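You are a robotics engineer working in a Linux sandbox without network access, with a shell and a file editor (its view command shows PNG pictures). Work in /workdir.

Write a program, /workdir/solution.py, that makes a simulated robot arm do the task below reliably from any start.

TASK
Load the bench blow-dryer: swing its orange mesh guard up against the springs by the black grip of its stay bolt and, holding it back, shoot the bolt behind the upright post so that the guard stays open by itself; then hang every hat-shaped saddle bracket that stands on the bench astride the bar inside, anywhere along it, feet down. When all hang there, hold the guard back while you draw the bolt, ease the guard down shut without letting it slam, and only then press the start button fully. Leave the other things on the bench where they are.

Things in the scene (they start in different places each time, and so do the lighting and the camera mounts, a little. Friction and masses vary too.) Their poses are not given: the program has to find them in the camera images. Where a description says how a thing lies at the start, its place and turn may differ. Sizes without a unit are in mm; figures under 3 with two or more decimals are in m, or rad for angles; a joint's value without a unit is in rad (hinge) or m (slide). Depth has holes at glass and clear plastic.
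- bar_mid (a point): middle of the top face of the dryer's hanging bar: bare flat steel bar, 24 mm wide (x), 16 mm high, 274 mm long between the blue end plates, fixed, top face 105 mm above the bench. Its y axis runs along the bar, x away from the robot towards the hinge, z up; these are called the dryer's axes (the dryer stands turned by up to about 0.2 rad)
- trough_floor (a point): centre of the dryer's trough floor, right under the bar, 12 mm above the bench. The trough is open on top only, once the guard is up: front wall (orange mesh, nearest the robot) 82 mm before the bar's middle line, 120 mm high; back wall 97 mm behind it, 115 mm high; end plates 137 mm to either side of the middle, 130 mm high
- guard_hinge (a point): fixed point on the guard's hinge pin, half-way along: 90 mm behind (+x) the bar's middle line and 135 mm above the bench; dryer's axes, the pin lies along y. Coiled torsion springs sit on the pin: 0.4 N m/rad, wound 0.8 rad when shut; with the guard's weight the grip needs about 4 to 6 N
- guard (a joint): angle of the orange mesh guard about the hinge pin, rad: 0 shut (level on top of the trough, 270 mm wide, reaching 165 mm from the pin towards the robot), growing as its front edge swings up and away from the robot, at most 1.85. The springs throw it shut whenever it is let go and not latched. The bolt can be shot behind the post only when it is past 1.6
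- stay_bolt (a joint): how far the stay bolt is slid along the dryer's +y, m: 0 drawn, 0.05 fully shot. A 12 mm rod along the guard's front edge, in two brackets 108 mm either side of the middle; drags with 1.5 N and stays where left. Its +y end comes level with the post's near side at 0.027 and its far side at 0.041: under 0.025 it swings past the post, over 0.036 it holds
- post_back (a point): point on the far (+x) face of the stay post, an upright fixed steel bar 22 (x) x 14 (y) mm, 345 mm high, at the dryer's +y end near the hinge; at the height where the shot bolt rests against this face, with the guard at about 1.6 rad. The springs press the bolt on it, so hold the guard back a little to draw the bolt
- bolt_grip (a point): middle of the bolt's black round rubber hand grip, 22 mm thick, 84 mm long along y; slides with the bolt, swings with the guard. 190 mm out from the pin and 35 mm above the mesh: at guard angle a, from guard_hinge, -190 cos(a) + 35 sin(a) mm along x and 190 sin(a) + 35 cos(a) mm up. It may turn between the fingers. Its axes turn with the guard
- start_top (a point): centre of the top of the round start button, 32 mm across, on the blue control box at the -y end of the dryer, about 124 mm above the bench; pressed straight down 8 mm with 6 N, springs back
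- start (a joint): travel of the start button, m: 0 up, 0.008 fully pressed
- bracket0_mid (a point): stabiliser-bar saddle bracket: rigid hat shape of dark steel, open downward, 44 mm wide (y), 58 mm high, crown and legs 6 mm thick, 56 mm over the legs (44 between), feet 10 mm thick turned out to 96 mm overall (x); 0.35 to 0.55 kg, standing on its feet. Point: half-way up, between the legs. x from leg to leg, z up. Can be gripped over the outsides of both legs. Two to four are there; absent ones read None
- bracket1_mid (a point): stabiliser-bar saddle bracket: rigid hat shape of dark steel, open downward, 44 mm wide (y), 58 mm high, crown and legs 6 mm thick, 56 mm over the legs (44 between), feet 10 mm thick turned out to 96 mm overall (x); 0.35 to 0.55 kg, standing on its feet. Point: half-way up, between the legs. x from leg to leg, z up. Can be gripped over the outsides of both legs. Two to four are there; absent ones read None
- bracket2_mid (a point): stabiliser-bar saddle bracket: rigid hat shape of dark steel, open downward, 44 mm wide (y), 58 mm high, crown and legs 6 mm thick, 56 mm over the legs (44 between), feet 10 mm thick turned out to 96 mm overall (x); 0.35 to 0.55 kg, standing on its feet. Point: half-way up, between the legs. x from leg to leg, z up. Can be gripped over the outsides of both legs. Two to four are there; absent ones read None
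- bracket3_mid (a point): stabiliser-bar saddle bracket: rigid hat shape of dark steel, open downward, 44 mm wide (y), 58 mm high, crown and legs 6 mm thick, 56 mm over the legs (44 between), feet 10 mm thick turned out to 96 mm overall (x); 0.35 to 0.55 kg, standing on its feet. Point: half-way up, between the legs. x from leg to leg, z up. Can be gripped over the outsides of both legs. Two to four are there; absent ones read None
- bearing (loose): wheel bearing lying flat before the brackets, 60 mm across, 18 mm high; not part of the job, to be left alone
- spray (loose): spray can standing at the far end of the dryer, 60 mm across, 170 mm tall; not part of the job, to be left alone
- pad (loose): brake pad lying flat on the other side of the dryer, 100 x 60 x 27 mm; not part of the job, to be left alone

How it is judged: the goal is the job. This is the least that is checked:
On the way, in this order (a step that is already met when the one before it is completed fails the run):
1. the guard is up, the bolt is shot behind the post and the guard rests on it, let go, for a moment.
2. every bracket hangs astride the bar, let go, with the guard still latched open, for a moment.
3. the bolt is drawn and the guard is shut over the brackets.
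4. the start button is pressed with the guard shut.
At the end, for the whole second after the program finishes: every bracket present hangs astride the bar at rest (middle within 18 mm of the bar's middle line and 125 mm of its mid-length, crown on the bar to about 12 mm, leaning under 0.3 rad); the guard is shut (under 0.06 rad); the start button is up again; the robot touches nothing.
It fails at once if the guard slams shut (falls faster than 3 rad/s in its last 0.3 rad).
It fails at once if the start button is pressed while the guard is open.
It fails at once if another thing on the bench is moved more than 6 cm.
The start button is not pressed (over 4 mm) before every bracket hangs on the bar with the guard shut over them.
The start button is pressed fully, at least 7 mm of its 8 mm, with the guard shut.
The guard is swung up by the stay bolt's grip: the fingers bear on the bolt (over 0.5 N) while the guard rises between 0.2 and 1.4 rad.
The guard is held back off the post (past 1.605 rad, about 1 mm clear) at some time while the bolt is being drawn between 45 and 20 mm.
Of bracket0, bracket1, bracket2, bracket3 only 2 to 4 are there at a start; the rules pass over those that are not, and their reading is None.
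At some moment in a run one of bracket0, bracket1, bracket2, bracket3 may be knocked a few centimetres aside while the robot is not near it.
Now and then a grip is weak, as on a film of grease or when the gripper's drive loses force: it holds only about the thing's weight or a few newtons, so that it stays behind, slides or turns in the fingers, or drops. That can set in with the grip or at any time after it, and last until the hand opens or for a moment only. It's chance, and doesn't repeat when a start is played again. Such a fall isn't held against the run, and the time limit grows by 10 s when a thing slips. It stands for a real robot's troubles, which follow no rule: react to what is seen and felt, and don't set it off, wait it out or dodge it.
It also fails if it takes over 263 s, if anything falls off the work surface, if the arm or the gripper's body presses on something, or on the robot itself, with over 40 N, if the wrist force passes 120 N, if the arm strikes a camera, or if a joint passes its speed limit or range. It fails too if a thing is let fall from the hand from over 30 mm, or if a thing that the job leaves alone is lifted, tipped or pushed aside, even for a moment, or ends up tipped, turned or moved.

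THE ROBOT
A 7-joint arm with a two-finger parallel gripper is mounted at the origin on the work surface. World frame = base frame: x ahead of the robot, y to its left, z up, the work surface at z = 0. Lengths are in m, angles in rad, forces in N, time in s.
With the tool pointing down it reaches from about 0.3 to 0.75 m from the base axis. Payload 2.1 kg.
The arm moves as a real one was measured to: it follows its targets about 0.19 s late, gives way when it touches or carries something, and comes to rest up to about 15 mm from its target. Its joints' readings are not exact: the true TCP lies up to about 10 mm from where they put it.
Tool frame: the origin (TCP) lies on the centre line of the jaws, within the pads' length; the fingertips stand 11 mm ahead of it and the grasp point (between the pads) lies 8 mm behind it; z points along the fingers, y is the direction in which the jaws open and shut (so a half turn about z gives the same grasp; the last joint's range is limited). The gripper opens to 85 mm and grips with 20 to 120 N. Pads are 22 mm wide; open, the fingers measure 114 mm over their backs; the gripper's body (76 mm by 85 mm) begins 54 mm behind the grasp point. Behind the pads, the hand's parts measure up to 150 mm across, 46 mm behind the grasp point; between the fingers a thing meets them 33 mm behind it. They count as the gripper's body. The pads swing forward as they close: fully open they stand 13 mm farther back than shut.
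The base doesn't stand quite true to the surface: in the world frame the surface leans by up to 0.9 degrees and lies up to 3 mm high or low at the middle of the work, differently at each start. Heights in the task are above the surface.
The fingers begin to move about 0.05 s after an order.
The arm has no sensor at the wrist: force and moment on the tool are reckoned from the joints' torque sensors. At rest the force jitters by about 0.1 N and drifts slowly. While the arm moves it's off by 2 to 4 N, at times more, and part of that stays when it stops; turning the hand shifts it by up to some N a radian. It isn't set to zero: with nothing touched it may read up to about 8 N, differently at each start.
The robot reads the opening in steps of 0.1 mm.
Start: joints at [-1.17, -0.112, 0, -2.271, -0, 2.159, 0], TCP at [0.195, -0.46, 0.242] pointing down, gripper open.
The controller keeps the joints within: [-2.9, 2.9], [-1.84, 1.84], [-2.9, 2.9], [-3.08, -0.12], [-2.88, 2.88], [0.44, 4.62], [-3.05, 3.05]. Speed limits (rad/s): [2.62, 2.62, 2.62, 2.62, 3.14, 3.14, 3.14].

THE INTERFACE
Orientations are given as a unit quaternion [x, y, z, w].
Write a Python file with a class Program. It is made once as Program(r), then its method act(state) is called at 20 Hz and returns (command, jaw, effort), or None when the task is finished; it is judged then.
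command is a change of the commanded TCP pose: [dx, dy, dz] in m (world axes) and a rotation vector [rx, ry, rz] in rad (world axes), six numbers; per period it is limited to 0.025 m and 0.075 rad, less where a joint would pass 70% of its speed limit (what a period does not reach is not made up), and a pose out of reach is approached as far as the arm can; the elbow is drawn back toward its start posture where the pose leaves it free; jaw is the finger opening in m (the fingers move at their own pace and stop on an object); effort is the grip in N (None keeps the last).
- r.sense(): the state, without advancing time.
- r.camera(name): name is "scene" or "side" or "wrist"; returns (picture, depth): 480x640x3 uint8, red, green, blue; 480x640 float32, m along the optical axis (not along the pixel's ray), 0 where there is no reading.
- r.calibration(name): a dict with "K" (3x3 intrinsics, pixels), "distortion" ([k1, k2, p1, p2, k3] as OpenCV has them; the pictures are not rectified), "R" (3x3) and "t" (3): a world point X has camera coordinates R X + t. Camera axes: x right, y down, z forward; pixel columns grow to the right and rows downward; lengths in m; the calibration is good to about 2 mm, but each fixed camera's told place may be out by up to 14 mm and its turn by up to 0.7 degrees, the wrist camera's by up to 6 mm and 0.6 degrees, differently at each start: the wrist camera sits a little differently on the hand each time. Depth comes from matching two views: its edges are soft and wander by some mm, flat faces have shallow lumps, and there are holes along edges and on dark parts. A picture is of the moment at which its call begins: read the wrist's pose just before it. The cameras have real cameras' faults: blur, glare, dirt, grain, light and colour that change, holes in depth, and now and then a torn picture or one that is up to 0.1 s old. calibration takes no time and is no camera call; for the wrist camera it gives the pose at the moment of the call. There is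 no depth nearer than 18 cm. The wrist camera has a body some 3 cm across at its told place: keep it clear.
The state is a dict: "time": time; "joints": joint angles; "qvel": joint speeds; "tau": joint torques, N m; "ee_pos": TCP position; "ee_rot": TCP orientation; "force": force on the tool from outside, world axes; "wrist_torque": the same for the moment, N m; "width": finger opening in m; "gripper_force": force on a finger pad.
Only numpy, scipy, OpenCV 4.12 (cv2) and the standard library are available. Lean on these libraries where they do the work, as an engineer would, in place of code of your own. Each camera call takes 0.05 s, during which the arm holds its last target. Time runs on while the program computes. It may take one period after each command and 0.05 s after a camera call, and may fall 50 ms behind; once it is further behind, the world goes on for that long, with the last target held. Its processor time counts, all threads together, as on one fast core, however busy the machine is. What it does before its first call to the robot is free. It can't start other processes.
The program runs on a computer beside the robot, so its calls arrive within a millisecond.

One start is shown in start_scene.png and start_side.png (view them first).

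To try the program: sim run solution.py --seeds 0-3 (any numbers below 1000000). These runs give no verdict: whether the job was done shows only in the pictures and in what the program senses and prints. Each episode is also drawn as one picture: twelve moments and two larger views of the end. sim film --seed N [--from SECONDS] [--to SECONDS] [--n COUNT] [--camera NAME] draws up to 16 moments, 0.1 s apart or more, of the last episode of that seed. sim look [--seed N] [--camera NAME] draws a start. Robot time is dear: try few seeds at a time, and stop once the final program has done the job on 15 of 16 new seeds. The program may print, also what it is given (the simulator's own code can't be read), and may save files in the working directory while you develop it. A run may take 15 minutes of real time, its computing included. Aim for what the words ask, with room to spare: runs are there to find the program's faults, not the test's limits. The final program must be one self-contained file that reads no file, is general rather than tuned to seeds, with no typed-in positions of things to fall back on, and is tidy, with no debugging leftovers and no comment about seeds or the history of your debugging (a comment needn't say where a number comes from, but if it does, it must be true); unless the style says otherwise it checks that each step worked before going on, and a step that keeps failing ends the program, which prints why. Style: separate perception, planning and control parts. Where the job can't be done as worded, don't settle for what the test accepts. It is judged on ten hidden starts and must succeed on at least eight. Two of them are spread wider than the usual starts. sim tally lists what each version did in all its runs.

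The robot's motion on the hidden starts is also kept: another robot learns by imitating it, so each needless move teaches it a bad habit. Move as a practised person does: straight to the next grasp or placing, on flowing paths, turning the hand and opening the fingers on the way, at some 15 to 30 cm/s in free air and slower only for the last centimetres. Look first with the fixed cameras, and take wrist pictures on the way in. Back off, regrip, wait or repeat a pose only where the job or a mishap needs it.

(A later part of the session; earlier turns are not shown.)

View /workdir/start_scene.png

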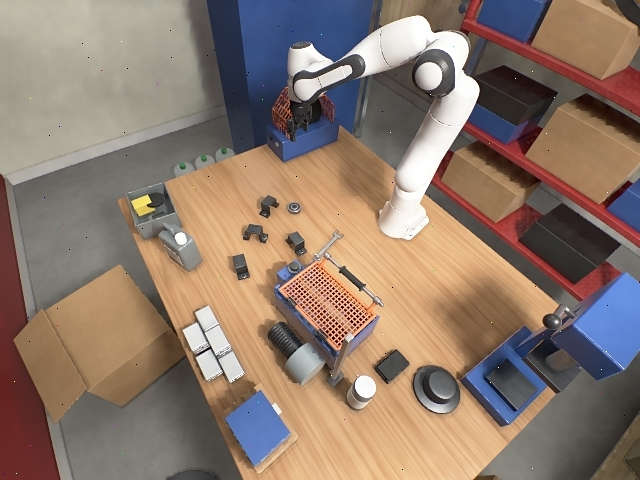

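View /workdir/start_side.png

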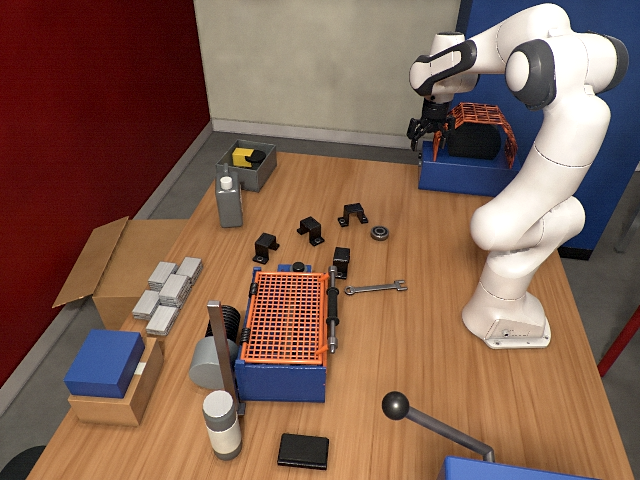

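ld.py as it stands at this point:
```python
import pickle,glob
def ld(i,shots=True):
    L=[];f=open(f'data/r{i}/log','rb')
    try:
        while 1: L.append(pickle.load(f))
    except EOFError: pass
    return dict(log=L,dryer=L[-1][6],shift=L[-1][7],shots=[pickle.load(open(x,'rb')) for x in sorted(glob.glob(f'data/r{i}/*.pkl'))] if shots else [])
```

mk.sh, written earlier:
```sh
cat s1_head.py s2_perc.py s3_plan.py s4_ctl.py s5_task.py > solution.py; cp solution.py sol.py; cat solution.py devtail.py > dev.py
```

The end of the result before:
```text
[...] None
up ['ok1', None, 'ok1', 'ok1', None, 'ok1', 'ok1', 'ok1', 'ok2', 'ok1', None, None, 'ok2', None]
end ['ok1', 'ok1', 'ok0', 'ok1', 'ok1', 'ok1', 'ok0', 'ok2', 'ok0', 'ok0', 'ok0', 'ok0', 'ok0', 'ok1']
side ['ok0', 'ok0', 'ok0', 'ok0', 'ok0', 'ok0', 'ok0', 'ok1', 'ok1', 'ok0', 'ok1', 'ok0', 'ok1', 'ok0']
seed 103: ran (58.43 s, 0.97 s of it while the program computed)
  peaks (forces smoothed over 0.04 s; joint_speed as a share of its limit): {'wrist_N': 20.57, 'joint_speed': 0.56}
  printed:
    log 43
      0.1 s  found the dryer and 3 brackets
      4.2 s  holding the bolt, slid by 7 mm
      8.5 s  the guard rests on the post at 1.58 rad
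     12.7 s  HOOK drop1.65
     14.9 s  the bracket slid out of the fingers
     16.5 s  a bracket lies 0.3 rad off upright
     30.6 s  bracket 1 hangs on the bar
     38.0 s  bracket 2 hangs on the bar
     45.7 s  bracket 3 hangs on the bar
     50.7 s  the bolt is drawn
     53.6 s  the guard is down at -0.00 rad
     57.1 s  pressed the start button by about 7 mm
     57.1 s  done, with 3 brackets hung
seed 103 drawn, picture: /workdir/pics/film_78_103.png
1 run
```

```bash
cd /workdir && sh mk.sh && awk 'length>120' solution.py; sim run solution.py --seeds 2000-2007 | tee v1.txt | grep -v drawn
```

```text
seed 2000: ran (60.5 s, 0.45 s of it while the program computed)
  peaks (forces smoothed over 0.04 s; joint_speed as a share of its limit): {'wrist_N': 17.65, 'joint_speed': 0.45}
  printed:
      0.1 s  found the dryer and 4 brackets
      4.4 s  holding the bolt, slid by 1 mm
      8.6 s  the guard rests on the post at 1.58 rad
     15.8 s  bracket 1 hangs on the bar
     23.5 s  bracket 2 hangs on the bar
     31.3 s  bracket 3 hangs on the bar
     33.9 s  a bracket is hemmed in: moving it into the open
     48.3 s  bracket 4 hangs on the bar
     55.8 s  the guard is down at -0.01 rad
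     59.2 s  pressed the start button by about 6 mm
     59.2 s  done, with 4 brackets hung
seed 2001: ran (42.45 s, 0.15 s of it while the program computed)
  peaks (forces smoothed over 0.04 s; joint_speed as a share of its limit): {'wrist_N': 21.42, 'joint_speed': 0.42}
  printed:
      0.1 s  found the dryer and 3 brackets
      4.4 s  holding the bolt, slid by 11 mm
      8.6 s  the guard rests on the post at 1.58 rad
     15.6 s  bracket 1 hangs on the bar
     22.7 s  bracket 2 hangs on the bar
     29.9 s  bracket 3 hangs on the bar
     37.6 s  the guard is down at -0.00 rad
     41.1 s  pressed the start button by about 7 mm
     41.1 s  done, with 3 brackets hung
seed 2002: ran (36.12 s, 0.17 s of it while the program computed)
  peaks (forces smoothed over 0.04 s; joint_speed as a share of its limit): {'wrist_N': 23.82, 'joint_speed': 0.44}
  printed:
      0.1 s  found the dryer and 2 brackets
      4.7 s  holding the bolt, slid by 2 mm
      8.8 s  the guard rests on the post at 1.58 rad
     15.9 s  bracket 1 hangs on the bar
     23.6 s  bracket 2 hangs on the bar
     31.4 s  the guard is down at -0.01 rad
     34.8 s  pressed the start button by about 6 mm
     34.8 s  done, with 2 brackets hung
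seed 2003: ran (52.7 s, 0.2 s of it while the program computed)
  peaks (forces smoothed over 0.04 s; joint_speed as a share of its limit): {'wrist_N': 20.54, 'joint_speed': 0.39}
  printed:
      0.1 s  found the dryer and 4 brackets
      4.7 s  holding the bolt, slid by 16 mm
      8.8 s  the guard rests on the post at 1.58 rad
     15.8 s  bracket 1 hangs on the bar
     22.9 s  bracket 2 hangs on the bar
     31.1 s  bracket 3 hangs on the bar
     40.5 s  bracket 4 hangs on the bar
     48.0 s  the guard is down at -0.01 rad
     51.4 s  pressed the start button by about 7 mm
     51.4 s  done, with 4 brackets hung
seed 2004: ran (55.03 s, 0.53 s of it while the program computed)
  peaks (forces smoothed over 0.04 s; joint_speed as a share of its limit): {'wrist_N': 22.7, 'joint_speed': 0.6}
  printed:
      0.1 s  found the dryer and 3 brackets
      0.1 s  a bracket would be out of reach behind the open guard: moving it first
     15.2 s  holding the bolt, slid by 2 mm
     19.3 s  the guard rests on the post at 1.58 rad
     25.8 s  bracket 1 hangs on the bar
     33.9 s  bracket 2 hangs on the bar
     39.3 s  the brackets on the bar are not as they were left
     42.4 s  bracket 3 hangs on the bar
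     50.2 s  the guard is down at -0.00 rad
     53.7 s  pressed the start button by about 8 mm
     53.7 s  done, with 3 brackets hung
seed 2005: ran (44.62 s, 0.22 s of it while the program computed)
  peaks (forces smoothed over 0.04 s; joint_speed as a share of its limit): {'wrist_N': 21.58, 'joint_speed': 0.38}
  printed:
      0.1 s  found the dryer and 3 brackets
      4.7 s  holding the bolt, slid by 4 mm
      8.8 s  the guard rests on the post at 1.58 rad
     15.6 s  bracket 1 hangs on the bar
     23.5 s  bracket 2 hangs on the bar
     32.3 s  bracket 3 hangs on the bar
     39.9 s  the guard is down at -0.00 rad
     43.3 s  pressed the start button by about 9 mm
     43.3 s  done, with 3 brackets hung
seed 2006: ran (50.43 s, 0.23 s of it while the program computed)
  peaks (forces smoothed over 0.04 s; joint_speed as a share of its limit): {'wrist_N': 18.94, 'joint_speed': 0.43}
  printed:
      0.1 s  found the dryer and 4 brackets
      4.3 s  holding the bolt, slid by 3 mm
      8.5 s  the guard rests on the post at 1.58 rad
     15.6 s  bracket 1 hangs on the bar
     22.0 s  bracket 2 hangs on the bar
     29.5 s  bracket 3 hangs on the bar
     38.3 s  bracket 4 hangs on the bar
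     45.8 s  the guard is down at -0.01 rad
     49.1 s  pressed the start button by about 8 mm
     49.1 s  done, with 4 brackets hung
seed 2007: ran (39.08 s, 0.13 s of it while the program computed)
  peaks (forces smoothed over 0.04 s; joint_speed as a share of its limit): {'wrist_N': 21.94, 'joint_speed': 0.44}
  printed:
      0.1 s  found the dryer and 2 brackets
      4.4 s  holding the bolt, slid by 6 mm
      8.5 s  the guard rests on the post at 1.58 rad
     15.6 s  bracket 1 hangs on the bar
     19.7 s  the grip is weak: setting the bracket down to grip it afresh
     19.9 s  the bracket slid out of the fingers
     21.2 s  it stands on the bench
     26.3 s  bracket 2 hangs on the bar
     34.2 s  the guard is down at -0.00 rad
     37.8 s  pressed the start button by about 10 mm
     37.8 s  done, with 2 brackets hung
8 run
```

```bash
cd /workdir && cat > ends.py <<'E'
import cv2,numpy as np,sys,re
R=[]
for sd,fn in re.findall(r'seed (\d+) drawn, picture: (\S+)',open(sys.argv[1]).read()):
    im=cv2.imread(fn);a=cv2.resize(im[60:200,70:210],(300,300),interpolation=cv2.INTER_CUBIC);b=cv2.resize(im[510:650,970:1110],(300,300),interpolation=cv2.INTER_CUBIC)
    r=np.hstack([a,b,cv2.resize(im[675:,:600],(400,300))]);cv2.putText(r,sd,(5,25),0,.8,(0,255,0),2);R.append(r)
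cv2.imwrite('pics/e.png',np.vstack([np.hstack(R[i:i+2]) for i in range(0,len(R),2)]))
E
python3 ends.py v1.txt; sim film --seed 2004 --from 33.5 --to 44.5 --n 16 --camera wrist
```

View /workdir/pics/e.png

View /workdir/pics/part_12_2004.png

```text
picture: /workdir/pics/part_12_2004.png
```

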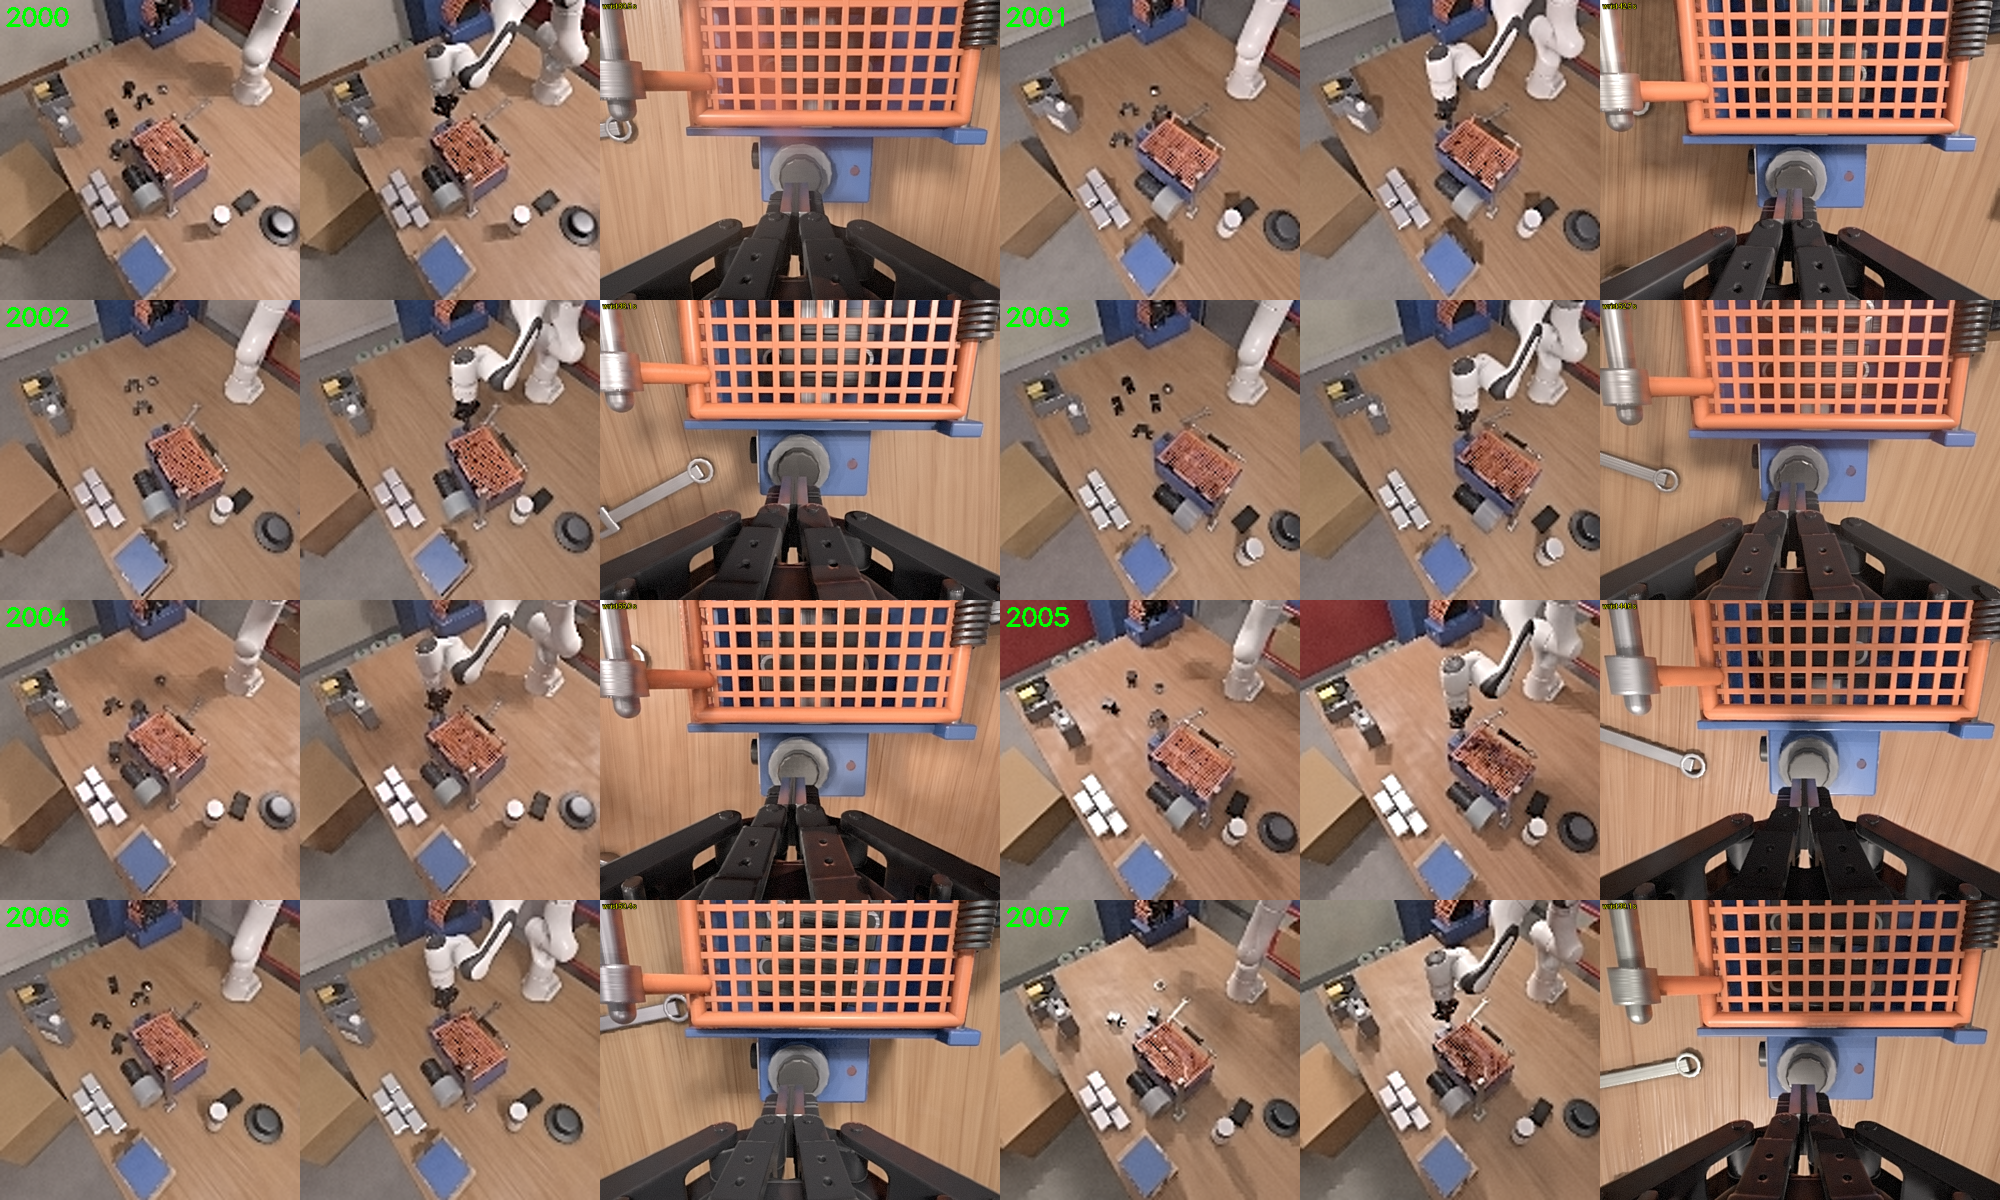

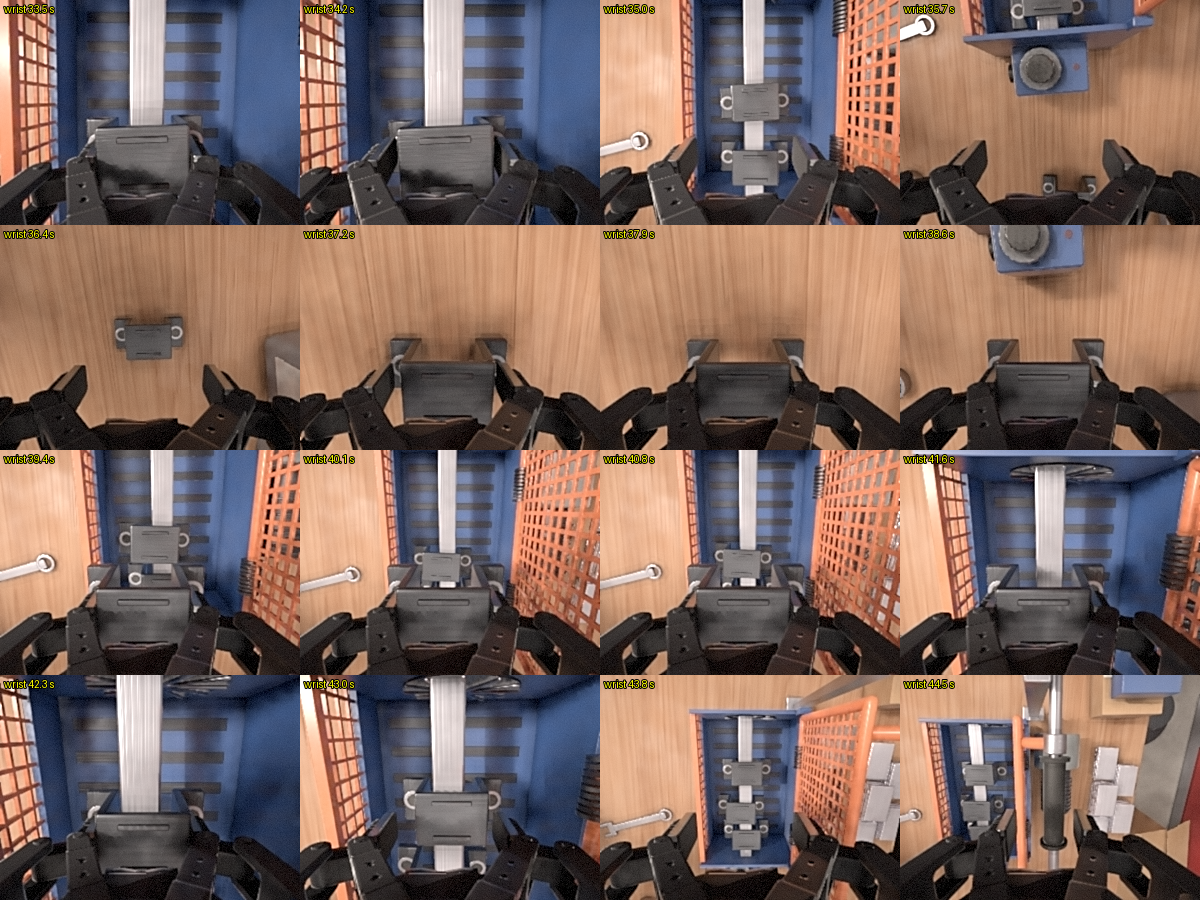

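```bash
cd /workdir && sim run solution.py --seeds 2008-2015 | tee v2.txt | grep -v "drawn, pic"; python3 ends.py v2.txt
```

View /workdir/pics/e.png

```text
seed 2008: ran (56.02 s, 0.82 s of it while the program computed)
  peaks (forces smoothed over 0.04 s; joint_speed as a share of its limit): {'wrist_N': 23.29, 'joint_speed': 0.42}
  printed:
      0.1 s  found the dryer and 3 brackets
      0.1 s  a bracket would be out of reach behind the open guard: moving it first
     16.3 s  holding the bolt, slid by 0 mm
     20.3 s  the guard rests on the post at 1.59 rad
     28.3 s  bracket 1 hangs on the bar
     36.2 s  bracket 2 hangs on the bar
     43.8 s  bracket 3 hangs on the bar
     48.4 s  the bolt is drawn
     51.3 s  the guard is down at -0.02 rad
     54.7 s  pressed the start button by about 9 mm
     54.7 s  done, with 3 brackets hung
seed 2009: ran (46.72 s, 0.17 s of it while the program computed)
  peaks (forces smoothed over 0.04 s; joint_speed as a share of its limit): {'wrist_N': 17.21, 'joint_speed': 0.42}
  printed:
      0.1 s  found the dryer and 3 brackets
      4.3 s  holding the bolt, slid by 13 mm
      8.5 s  the guard rests on the post at 1.58 rad
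     16.1 s  bracket 1 hangs on the bar
     20.1 s  the grip is weak: setting the bracket down to grip it afresh
     20.3 s  the bracket slid out of the fingers
     21.7 s  it stands on the bench
     26.8 s  bracket 2 hangs on the bar
     34.4 s  bracket 3 hangs on the bar
     39.2 s  the bolt is drawn
     42.0 s  the guard is down at -0.00 rad
     45.4 s  pressed the start button by about 10 mm
     45.4 s  done, with 3 brackets hung
seed 2010: ran (52.36 s, 0.21 s of it while the program computed)
  peaks (forces smoothed over 0.04 s; joint_speed as a share of its limit): {'wrist_N': 23.65, 'joint_speed': 0.41}
  printed:
      0.1 s  found the dryer and 4 brackets
      4.6 s  holding the bolt, slid by 13 mm
      8.6 s  the guard rests on the post at 1.58 rad
     15.8 s  bracket 1 hangs on the bar
     22.5 s  bracket 2 hangs on the bar
     30.6 s  bracket 3 hangs on the bar
     40.1 s  bracket 4 hangs on the bar
     44.6 s  the bolt is drawn
     47.5 s  the guard is down at -0.02 rad
     51.1 s  pressed the start button by about 9 mm
     51.1 s  done, with 4 brackets hung
seed 2011: ran (36.44 s, 0.14 s of it while the program computed)
  peaks (forces smoothed over 0.04 s; joint_speed as a share of its limit): {'wrist_N': 21.69, 'joint_speed': 0.42}
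  printed:
      0.1 s  found the dryer and 2 brackets
      4.4 s  holding the bolt, slid by 12 mm
      8.3 s  the guard rests on the post at 1.59 rad
     15.6 s  bracket 1 hangs on the bar
     24.0 s  bracket 2 hangs on the bar
     28.8 s  the bolt is drawn
     31.7 s  the guard is down at -0.01 rad
     35.1 s  pressed the start button by about 8 mm
     35.1 s  done, with 2 brackets hung
seed 2012: ran (42.18 s, 0.18 s of it while the program computed)
  peaks (forces smoothed over 0.04 s; joint_speed as a share of its limit): {'wrist_N': 21.7, 'joint_speed': 0.44}
  printed:
      0.1 s  found the dryer and 3 brackets
      4.4 s  holding the bolt, slid by 7 mm
      8.5 s  the guard rests on the post at 1.58 rad
     15.7 s  bracket 1 hangs on the bar
     22.8 s  bracket 2 hangs on the bar
     30.1 s  bracket 3 hangs on the bar
     34.7 s  the bolt is drawn
     37.5 s  the guard is down at -0.01 rad
     40.9 s  pressed the start button by about 5 mm
     40.9 s  done, with 3 brackets hung
seed 2013: ran (60.55 s, 0.45 s of it while the program computed)
  peaks (forces smoothed over 0.04 s; joint_speed as a share of its limit): {'wrist_N': 24.02, 'joint_speed': 0.42}
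  printed:
      0.1 s  found the dryer and 4 brackets
      0.1 s  a bracket would be out of reach behind the open guard: moving it first
     13.1 s  holding the bolt, slid by 13 mm
     17.3 s  the guard rests on the post at 1.58 rad
     23.9 s  bracket 1 hangs on the bar
     30.6 s  bracket 2 hangs on the bar
     38.5 s  bracket 3 hangs on the bar
     48.0 s  bracket 4 hangs on the bar
     52.8 s  the bolt is drawn
     55.6 s  the guard is down at -0.01 rad
     59.2 s  pressed the start button by about 9 mm
     59.2 s  done, with 4 brackets hung
seed 2014: ran (35.3 s, 0.2 s of it while the program computed)
  peaks (forces smoothed over 0.04 s; joint_speed as a share of its limit): {'wrist_N': 23.07, 'joint_speed': 0.39}
  printed:
      0.1 s  found the dryer and 2 brackets
      4.7 s  holding the bolt, slid by 14 mm
      8.7 s  the guard rests on the post at 1.58 rad
     15.8 s  bracket 1 hangs on the bar
     22.8 s  bracket 2 hangs on the bar
     27.6 s  the bolt is drawn
     30.5 s  the guard is down at -0.01 rad
     34.0 s  pressed the start button by about 11 mm
     34.0 s  done, with 2 brackets hung
seed 2015: ran (34.68 s, 0.17 s of it while the program computed)
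  peaks (forces smoothed over 0.04 s; joint_speed as a share of its limit): {'wrist_N': 20.52, 'joint_speed': 0.41}
  printed:
      0.1 s  found the dryer and 2 brackets
      4.0 s  holding the bolt, slid by 14 mm
      8.1 s  the guard rests on the post at 1.58 rad
     14.7 s  bracket 1 hangs on the bar
     22.0 s  bracket 2 hangs on the bar
     27.0 s  the bolt is drawn
     29.9 s  the guard is down at -0.01 rad
     33.4 s  pressed the start button by about 9 mm
     33.4 s  done, with 2 brackets hung
8 run
```

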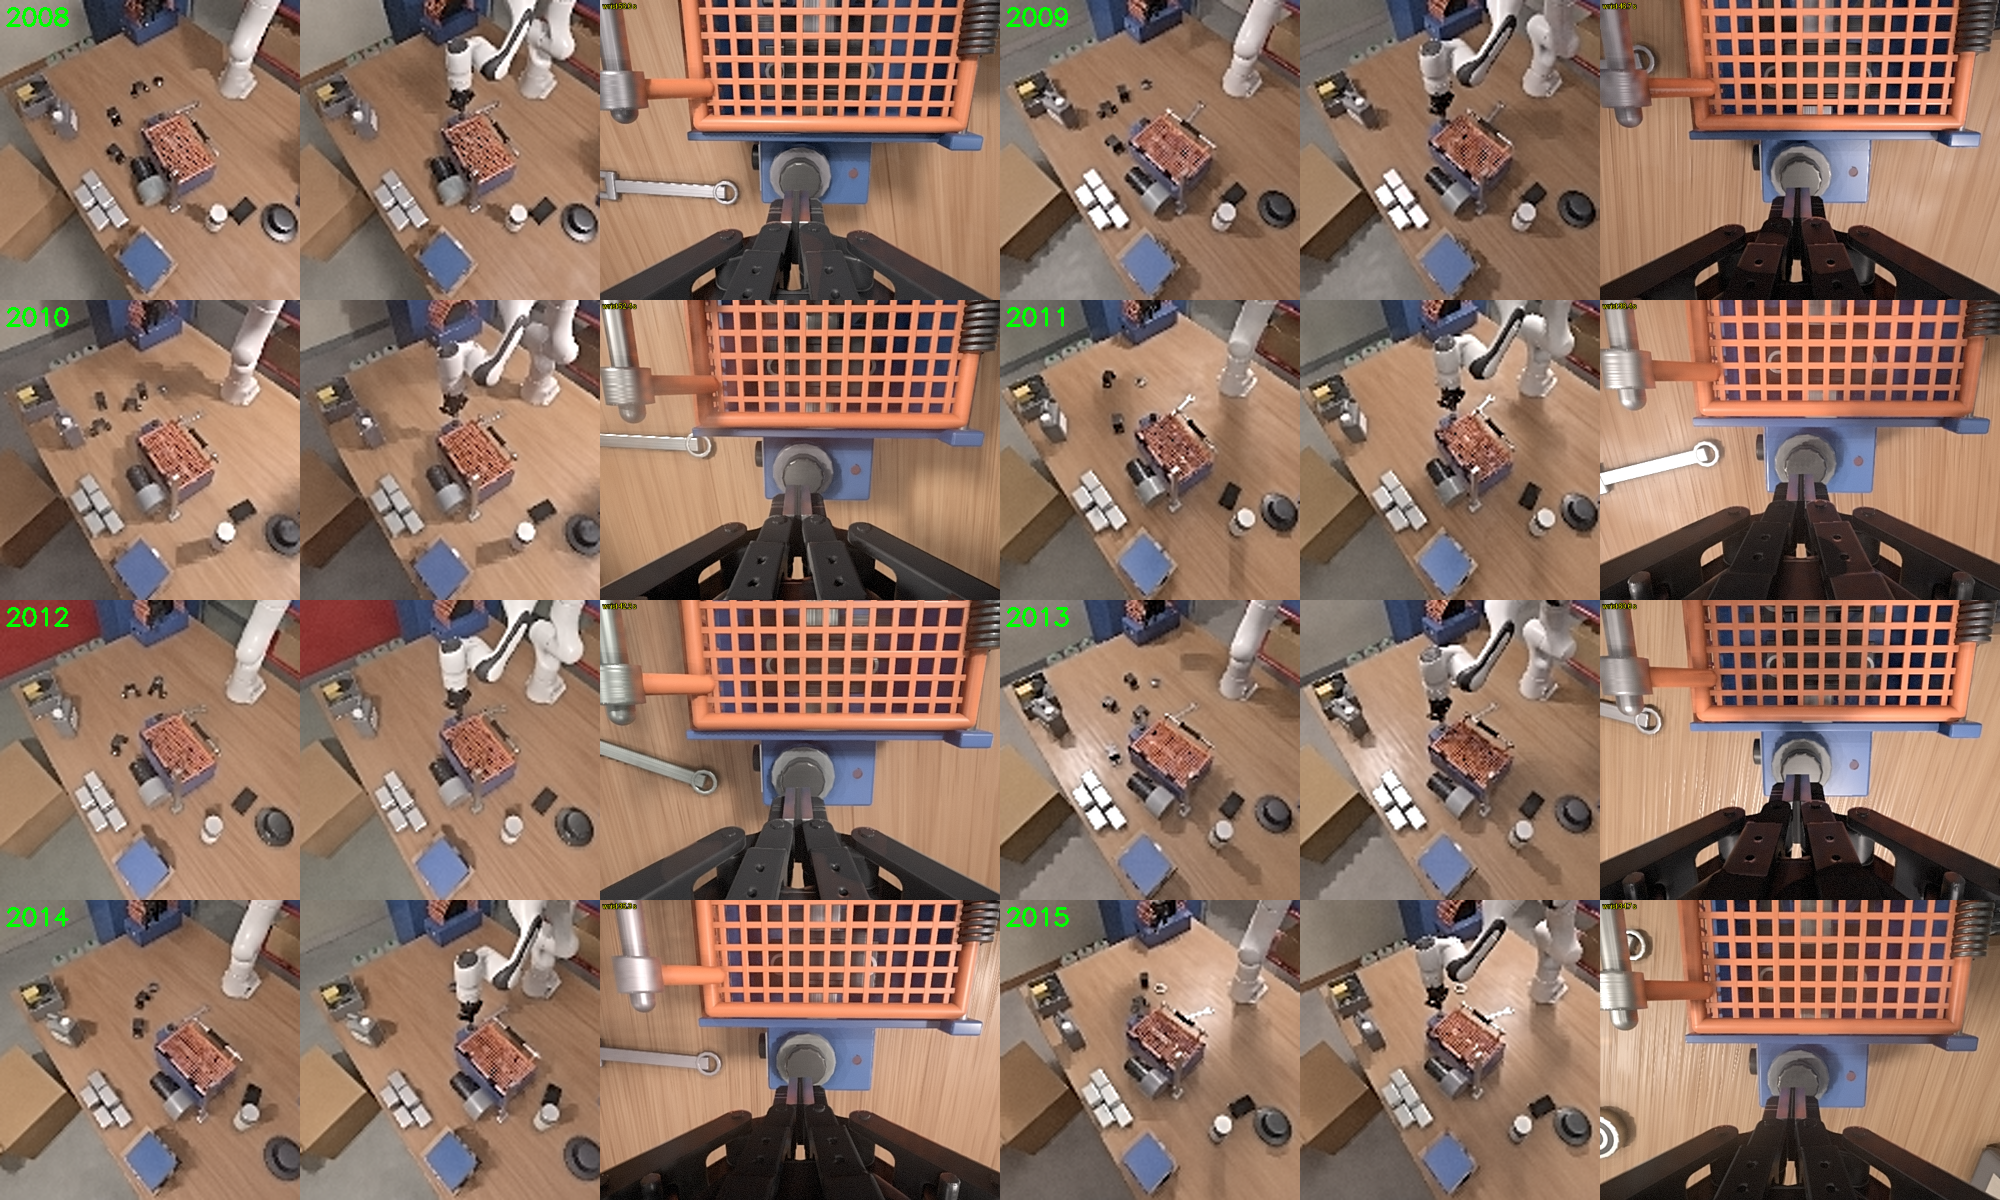

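```bash
cd /workdir && python3 - <<'E'
from ld import ld
import numpy as np
for i in (43,41,35,29):
    L=ld(i,False)['log'][-45:];z=np.array([l[0]['ee_pos'][2] for l in L]);f=np.array([l[0]['force'][2] for l in L]);f-=np.median(f[:8])
    k=z.argmin();print(i,' '.join('%.1f/%.0f'%((a-z[k])*1e3,b) for a,b in list(zip(z,f))[max(k-18,0):k+4]))
E
sim tally | tail -14; cmp solution.py sol.py && grep -nE "open\(|import |seed|debug" solution.py
```

```text
43 58.0/0 49.6/-1 41.4/-1 33.6/-1 26.6/-1 20.7/-0 15.7/1 11.5/0 8.0/1 5.5/3 3.8/5 2.5/6 1.5/6 0.4/9 0.4/10 0.3/13 0.2/15 0.1/17 0.0/20 0.3/15 0.7/4 1.6/4
41 63.3/-1 54.7/-1 46.2/0 38.0/0 30.5/-3 24.1/-2 18.6/-1 14.0/-1 10.2/-1 7.1/2 4.7/2 3.0/3 1.7/6 0.5/5 0.3/11 0.2/15 0.1/16 0.1/18 0.0/21 0.2/15 0.6/4 1.5/4
35 70.0/-0 61.9/1 53.7/-0 45.3/-1 37.1/-1 29.6/-0 23.0/-0 17.4/-1 12.7/1 8.7/1 5.7/3 3.5/4 1.9/3 0.5/4 0.3/12 0.2/15 0.2/16 0.1/20 0.0/23 0.2/18 0.7/5 1.6/3
29 75.7/-1 67.8/0 59.7/-1 51.4/-1 43.1/-0 35.1/-2 27.8/-3 21.5/-2 16.2/-0 11.7/-1 8.0/1 5.3/3 3.3/4 2.0/5 0.9/5 0.1/17 0.1/15 0.1/16 0.0/18 0.2/14 0.7/6 1.8/4
versions 1-13: 38 runs
version 14, dev.py: 4 runs, on seeds 0,11-13; peak wrist force 26 N, highest fall 0 mm, largest shift of a thing to be left alone 0 mm
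version 15, probe6.py: 24 runs, on seeds 100-123; peak wrist force 0 N, highest fall 0 mm, largest shift of a thing to be left alone 0 mm
version 16, dev.py: 4 runs, on seeds 0,12,112,122; peak wrist force 23 N, highest fall 0 mm, largest shift of a thing to be left alone 0 mm
version 17, h2.py: 1 runs, on seeds 120; peak wrist force 22 N, highest fall 101 mm, largest shift of a thing to be left alone 0 mm
version 18, h1.py: 1 runs, on seeds 119; peak wrist force 26 N, highest fall 0 mm, largest shift of a thing to be left alone 0 mm
version 19, h3.py: 1 runs, on seeds 107; peak wrist force 31 N, highest fall 51 mm, largest shift of a thing to be left alone 0 mm
version 20, h1.py: 1 runs, on seeds 120; peak wrist force 23 N, highest fall 4 mm, largest shift of a thing to be left alone 0 mm
version 21, h2.py: 1 runs, on seeds 118; peak wrist force 21 N, highest fall 49 mm, largest shift of a thing to be left alone 0 mm
version 22, h2.py: 1 runs, on seeds 103; peak wrist force 15 N, highest fall 36 mm, largest shift of a thing to be left alone 0 mm
version 23, h1.py: 1 runs, on seeds 104; peak wrist force 33 N, highest fall 0 mm, largest shift of a thing to be left alone 0 mm
version 24, h2.py: 1 runs, on seeds 103; peak wrist force 21 N, highest fall 40 mm, largest shift of a thing to be left alone 0 mm
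version 25, solution.py as it stands: 16 runs, on seeds 2000-2015; peak wrist force 24 N, highest fall 0 mm, largest shift of a thing to be left alone 0 mm
7:from collections import deque
8:from functools import lru_cache
10:import cv2
11:import numpy as np
12:from scipy import fft
13:from scipy.spatial import cKDTree
14:from scipy.spatial.transform import Rotation
1764:                if not (yield from self.stand_in_the_open(view, mark.frame)):
2035:            if not (yield from self.stand_in_the_open(view, mark.frame)):
2067:            if not (yield from self.stand_in_the_open(view, bracket)):
2071:    def stand_in_the_open(self, view, bracket):
```

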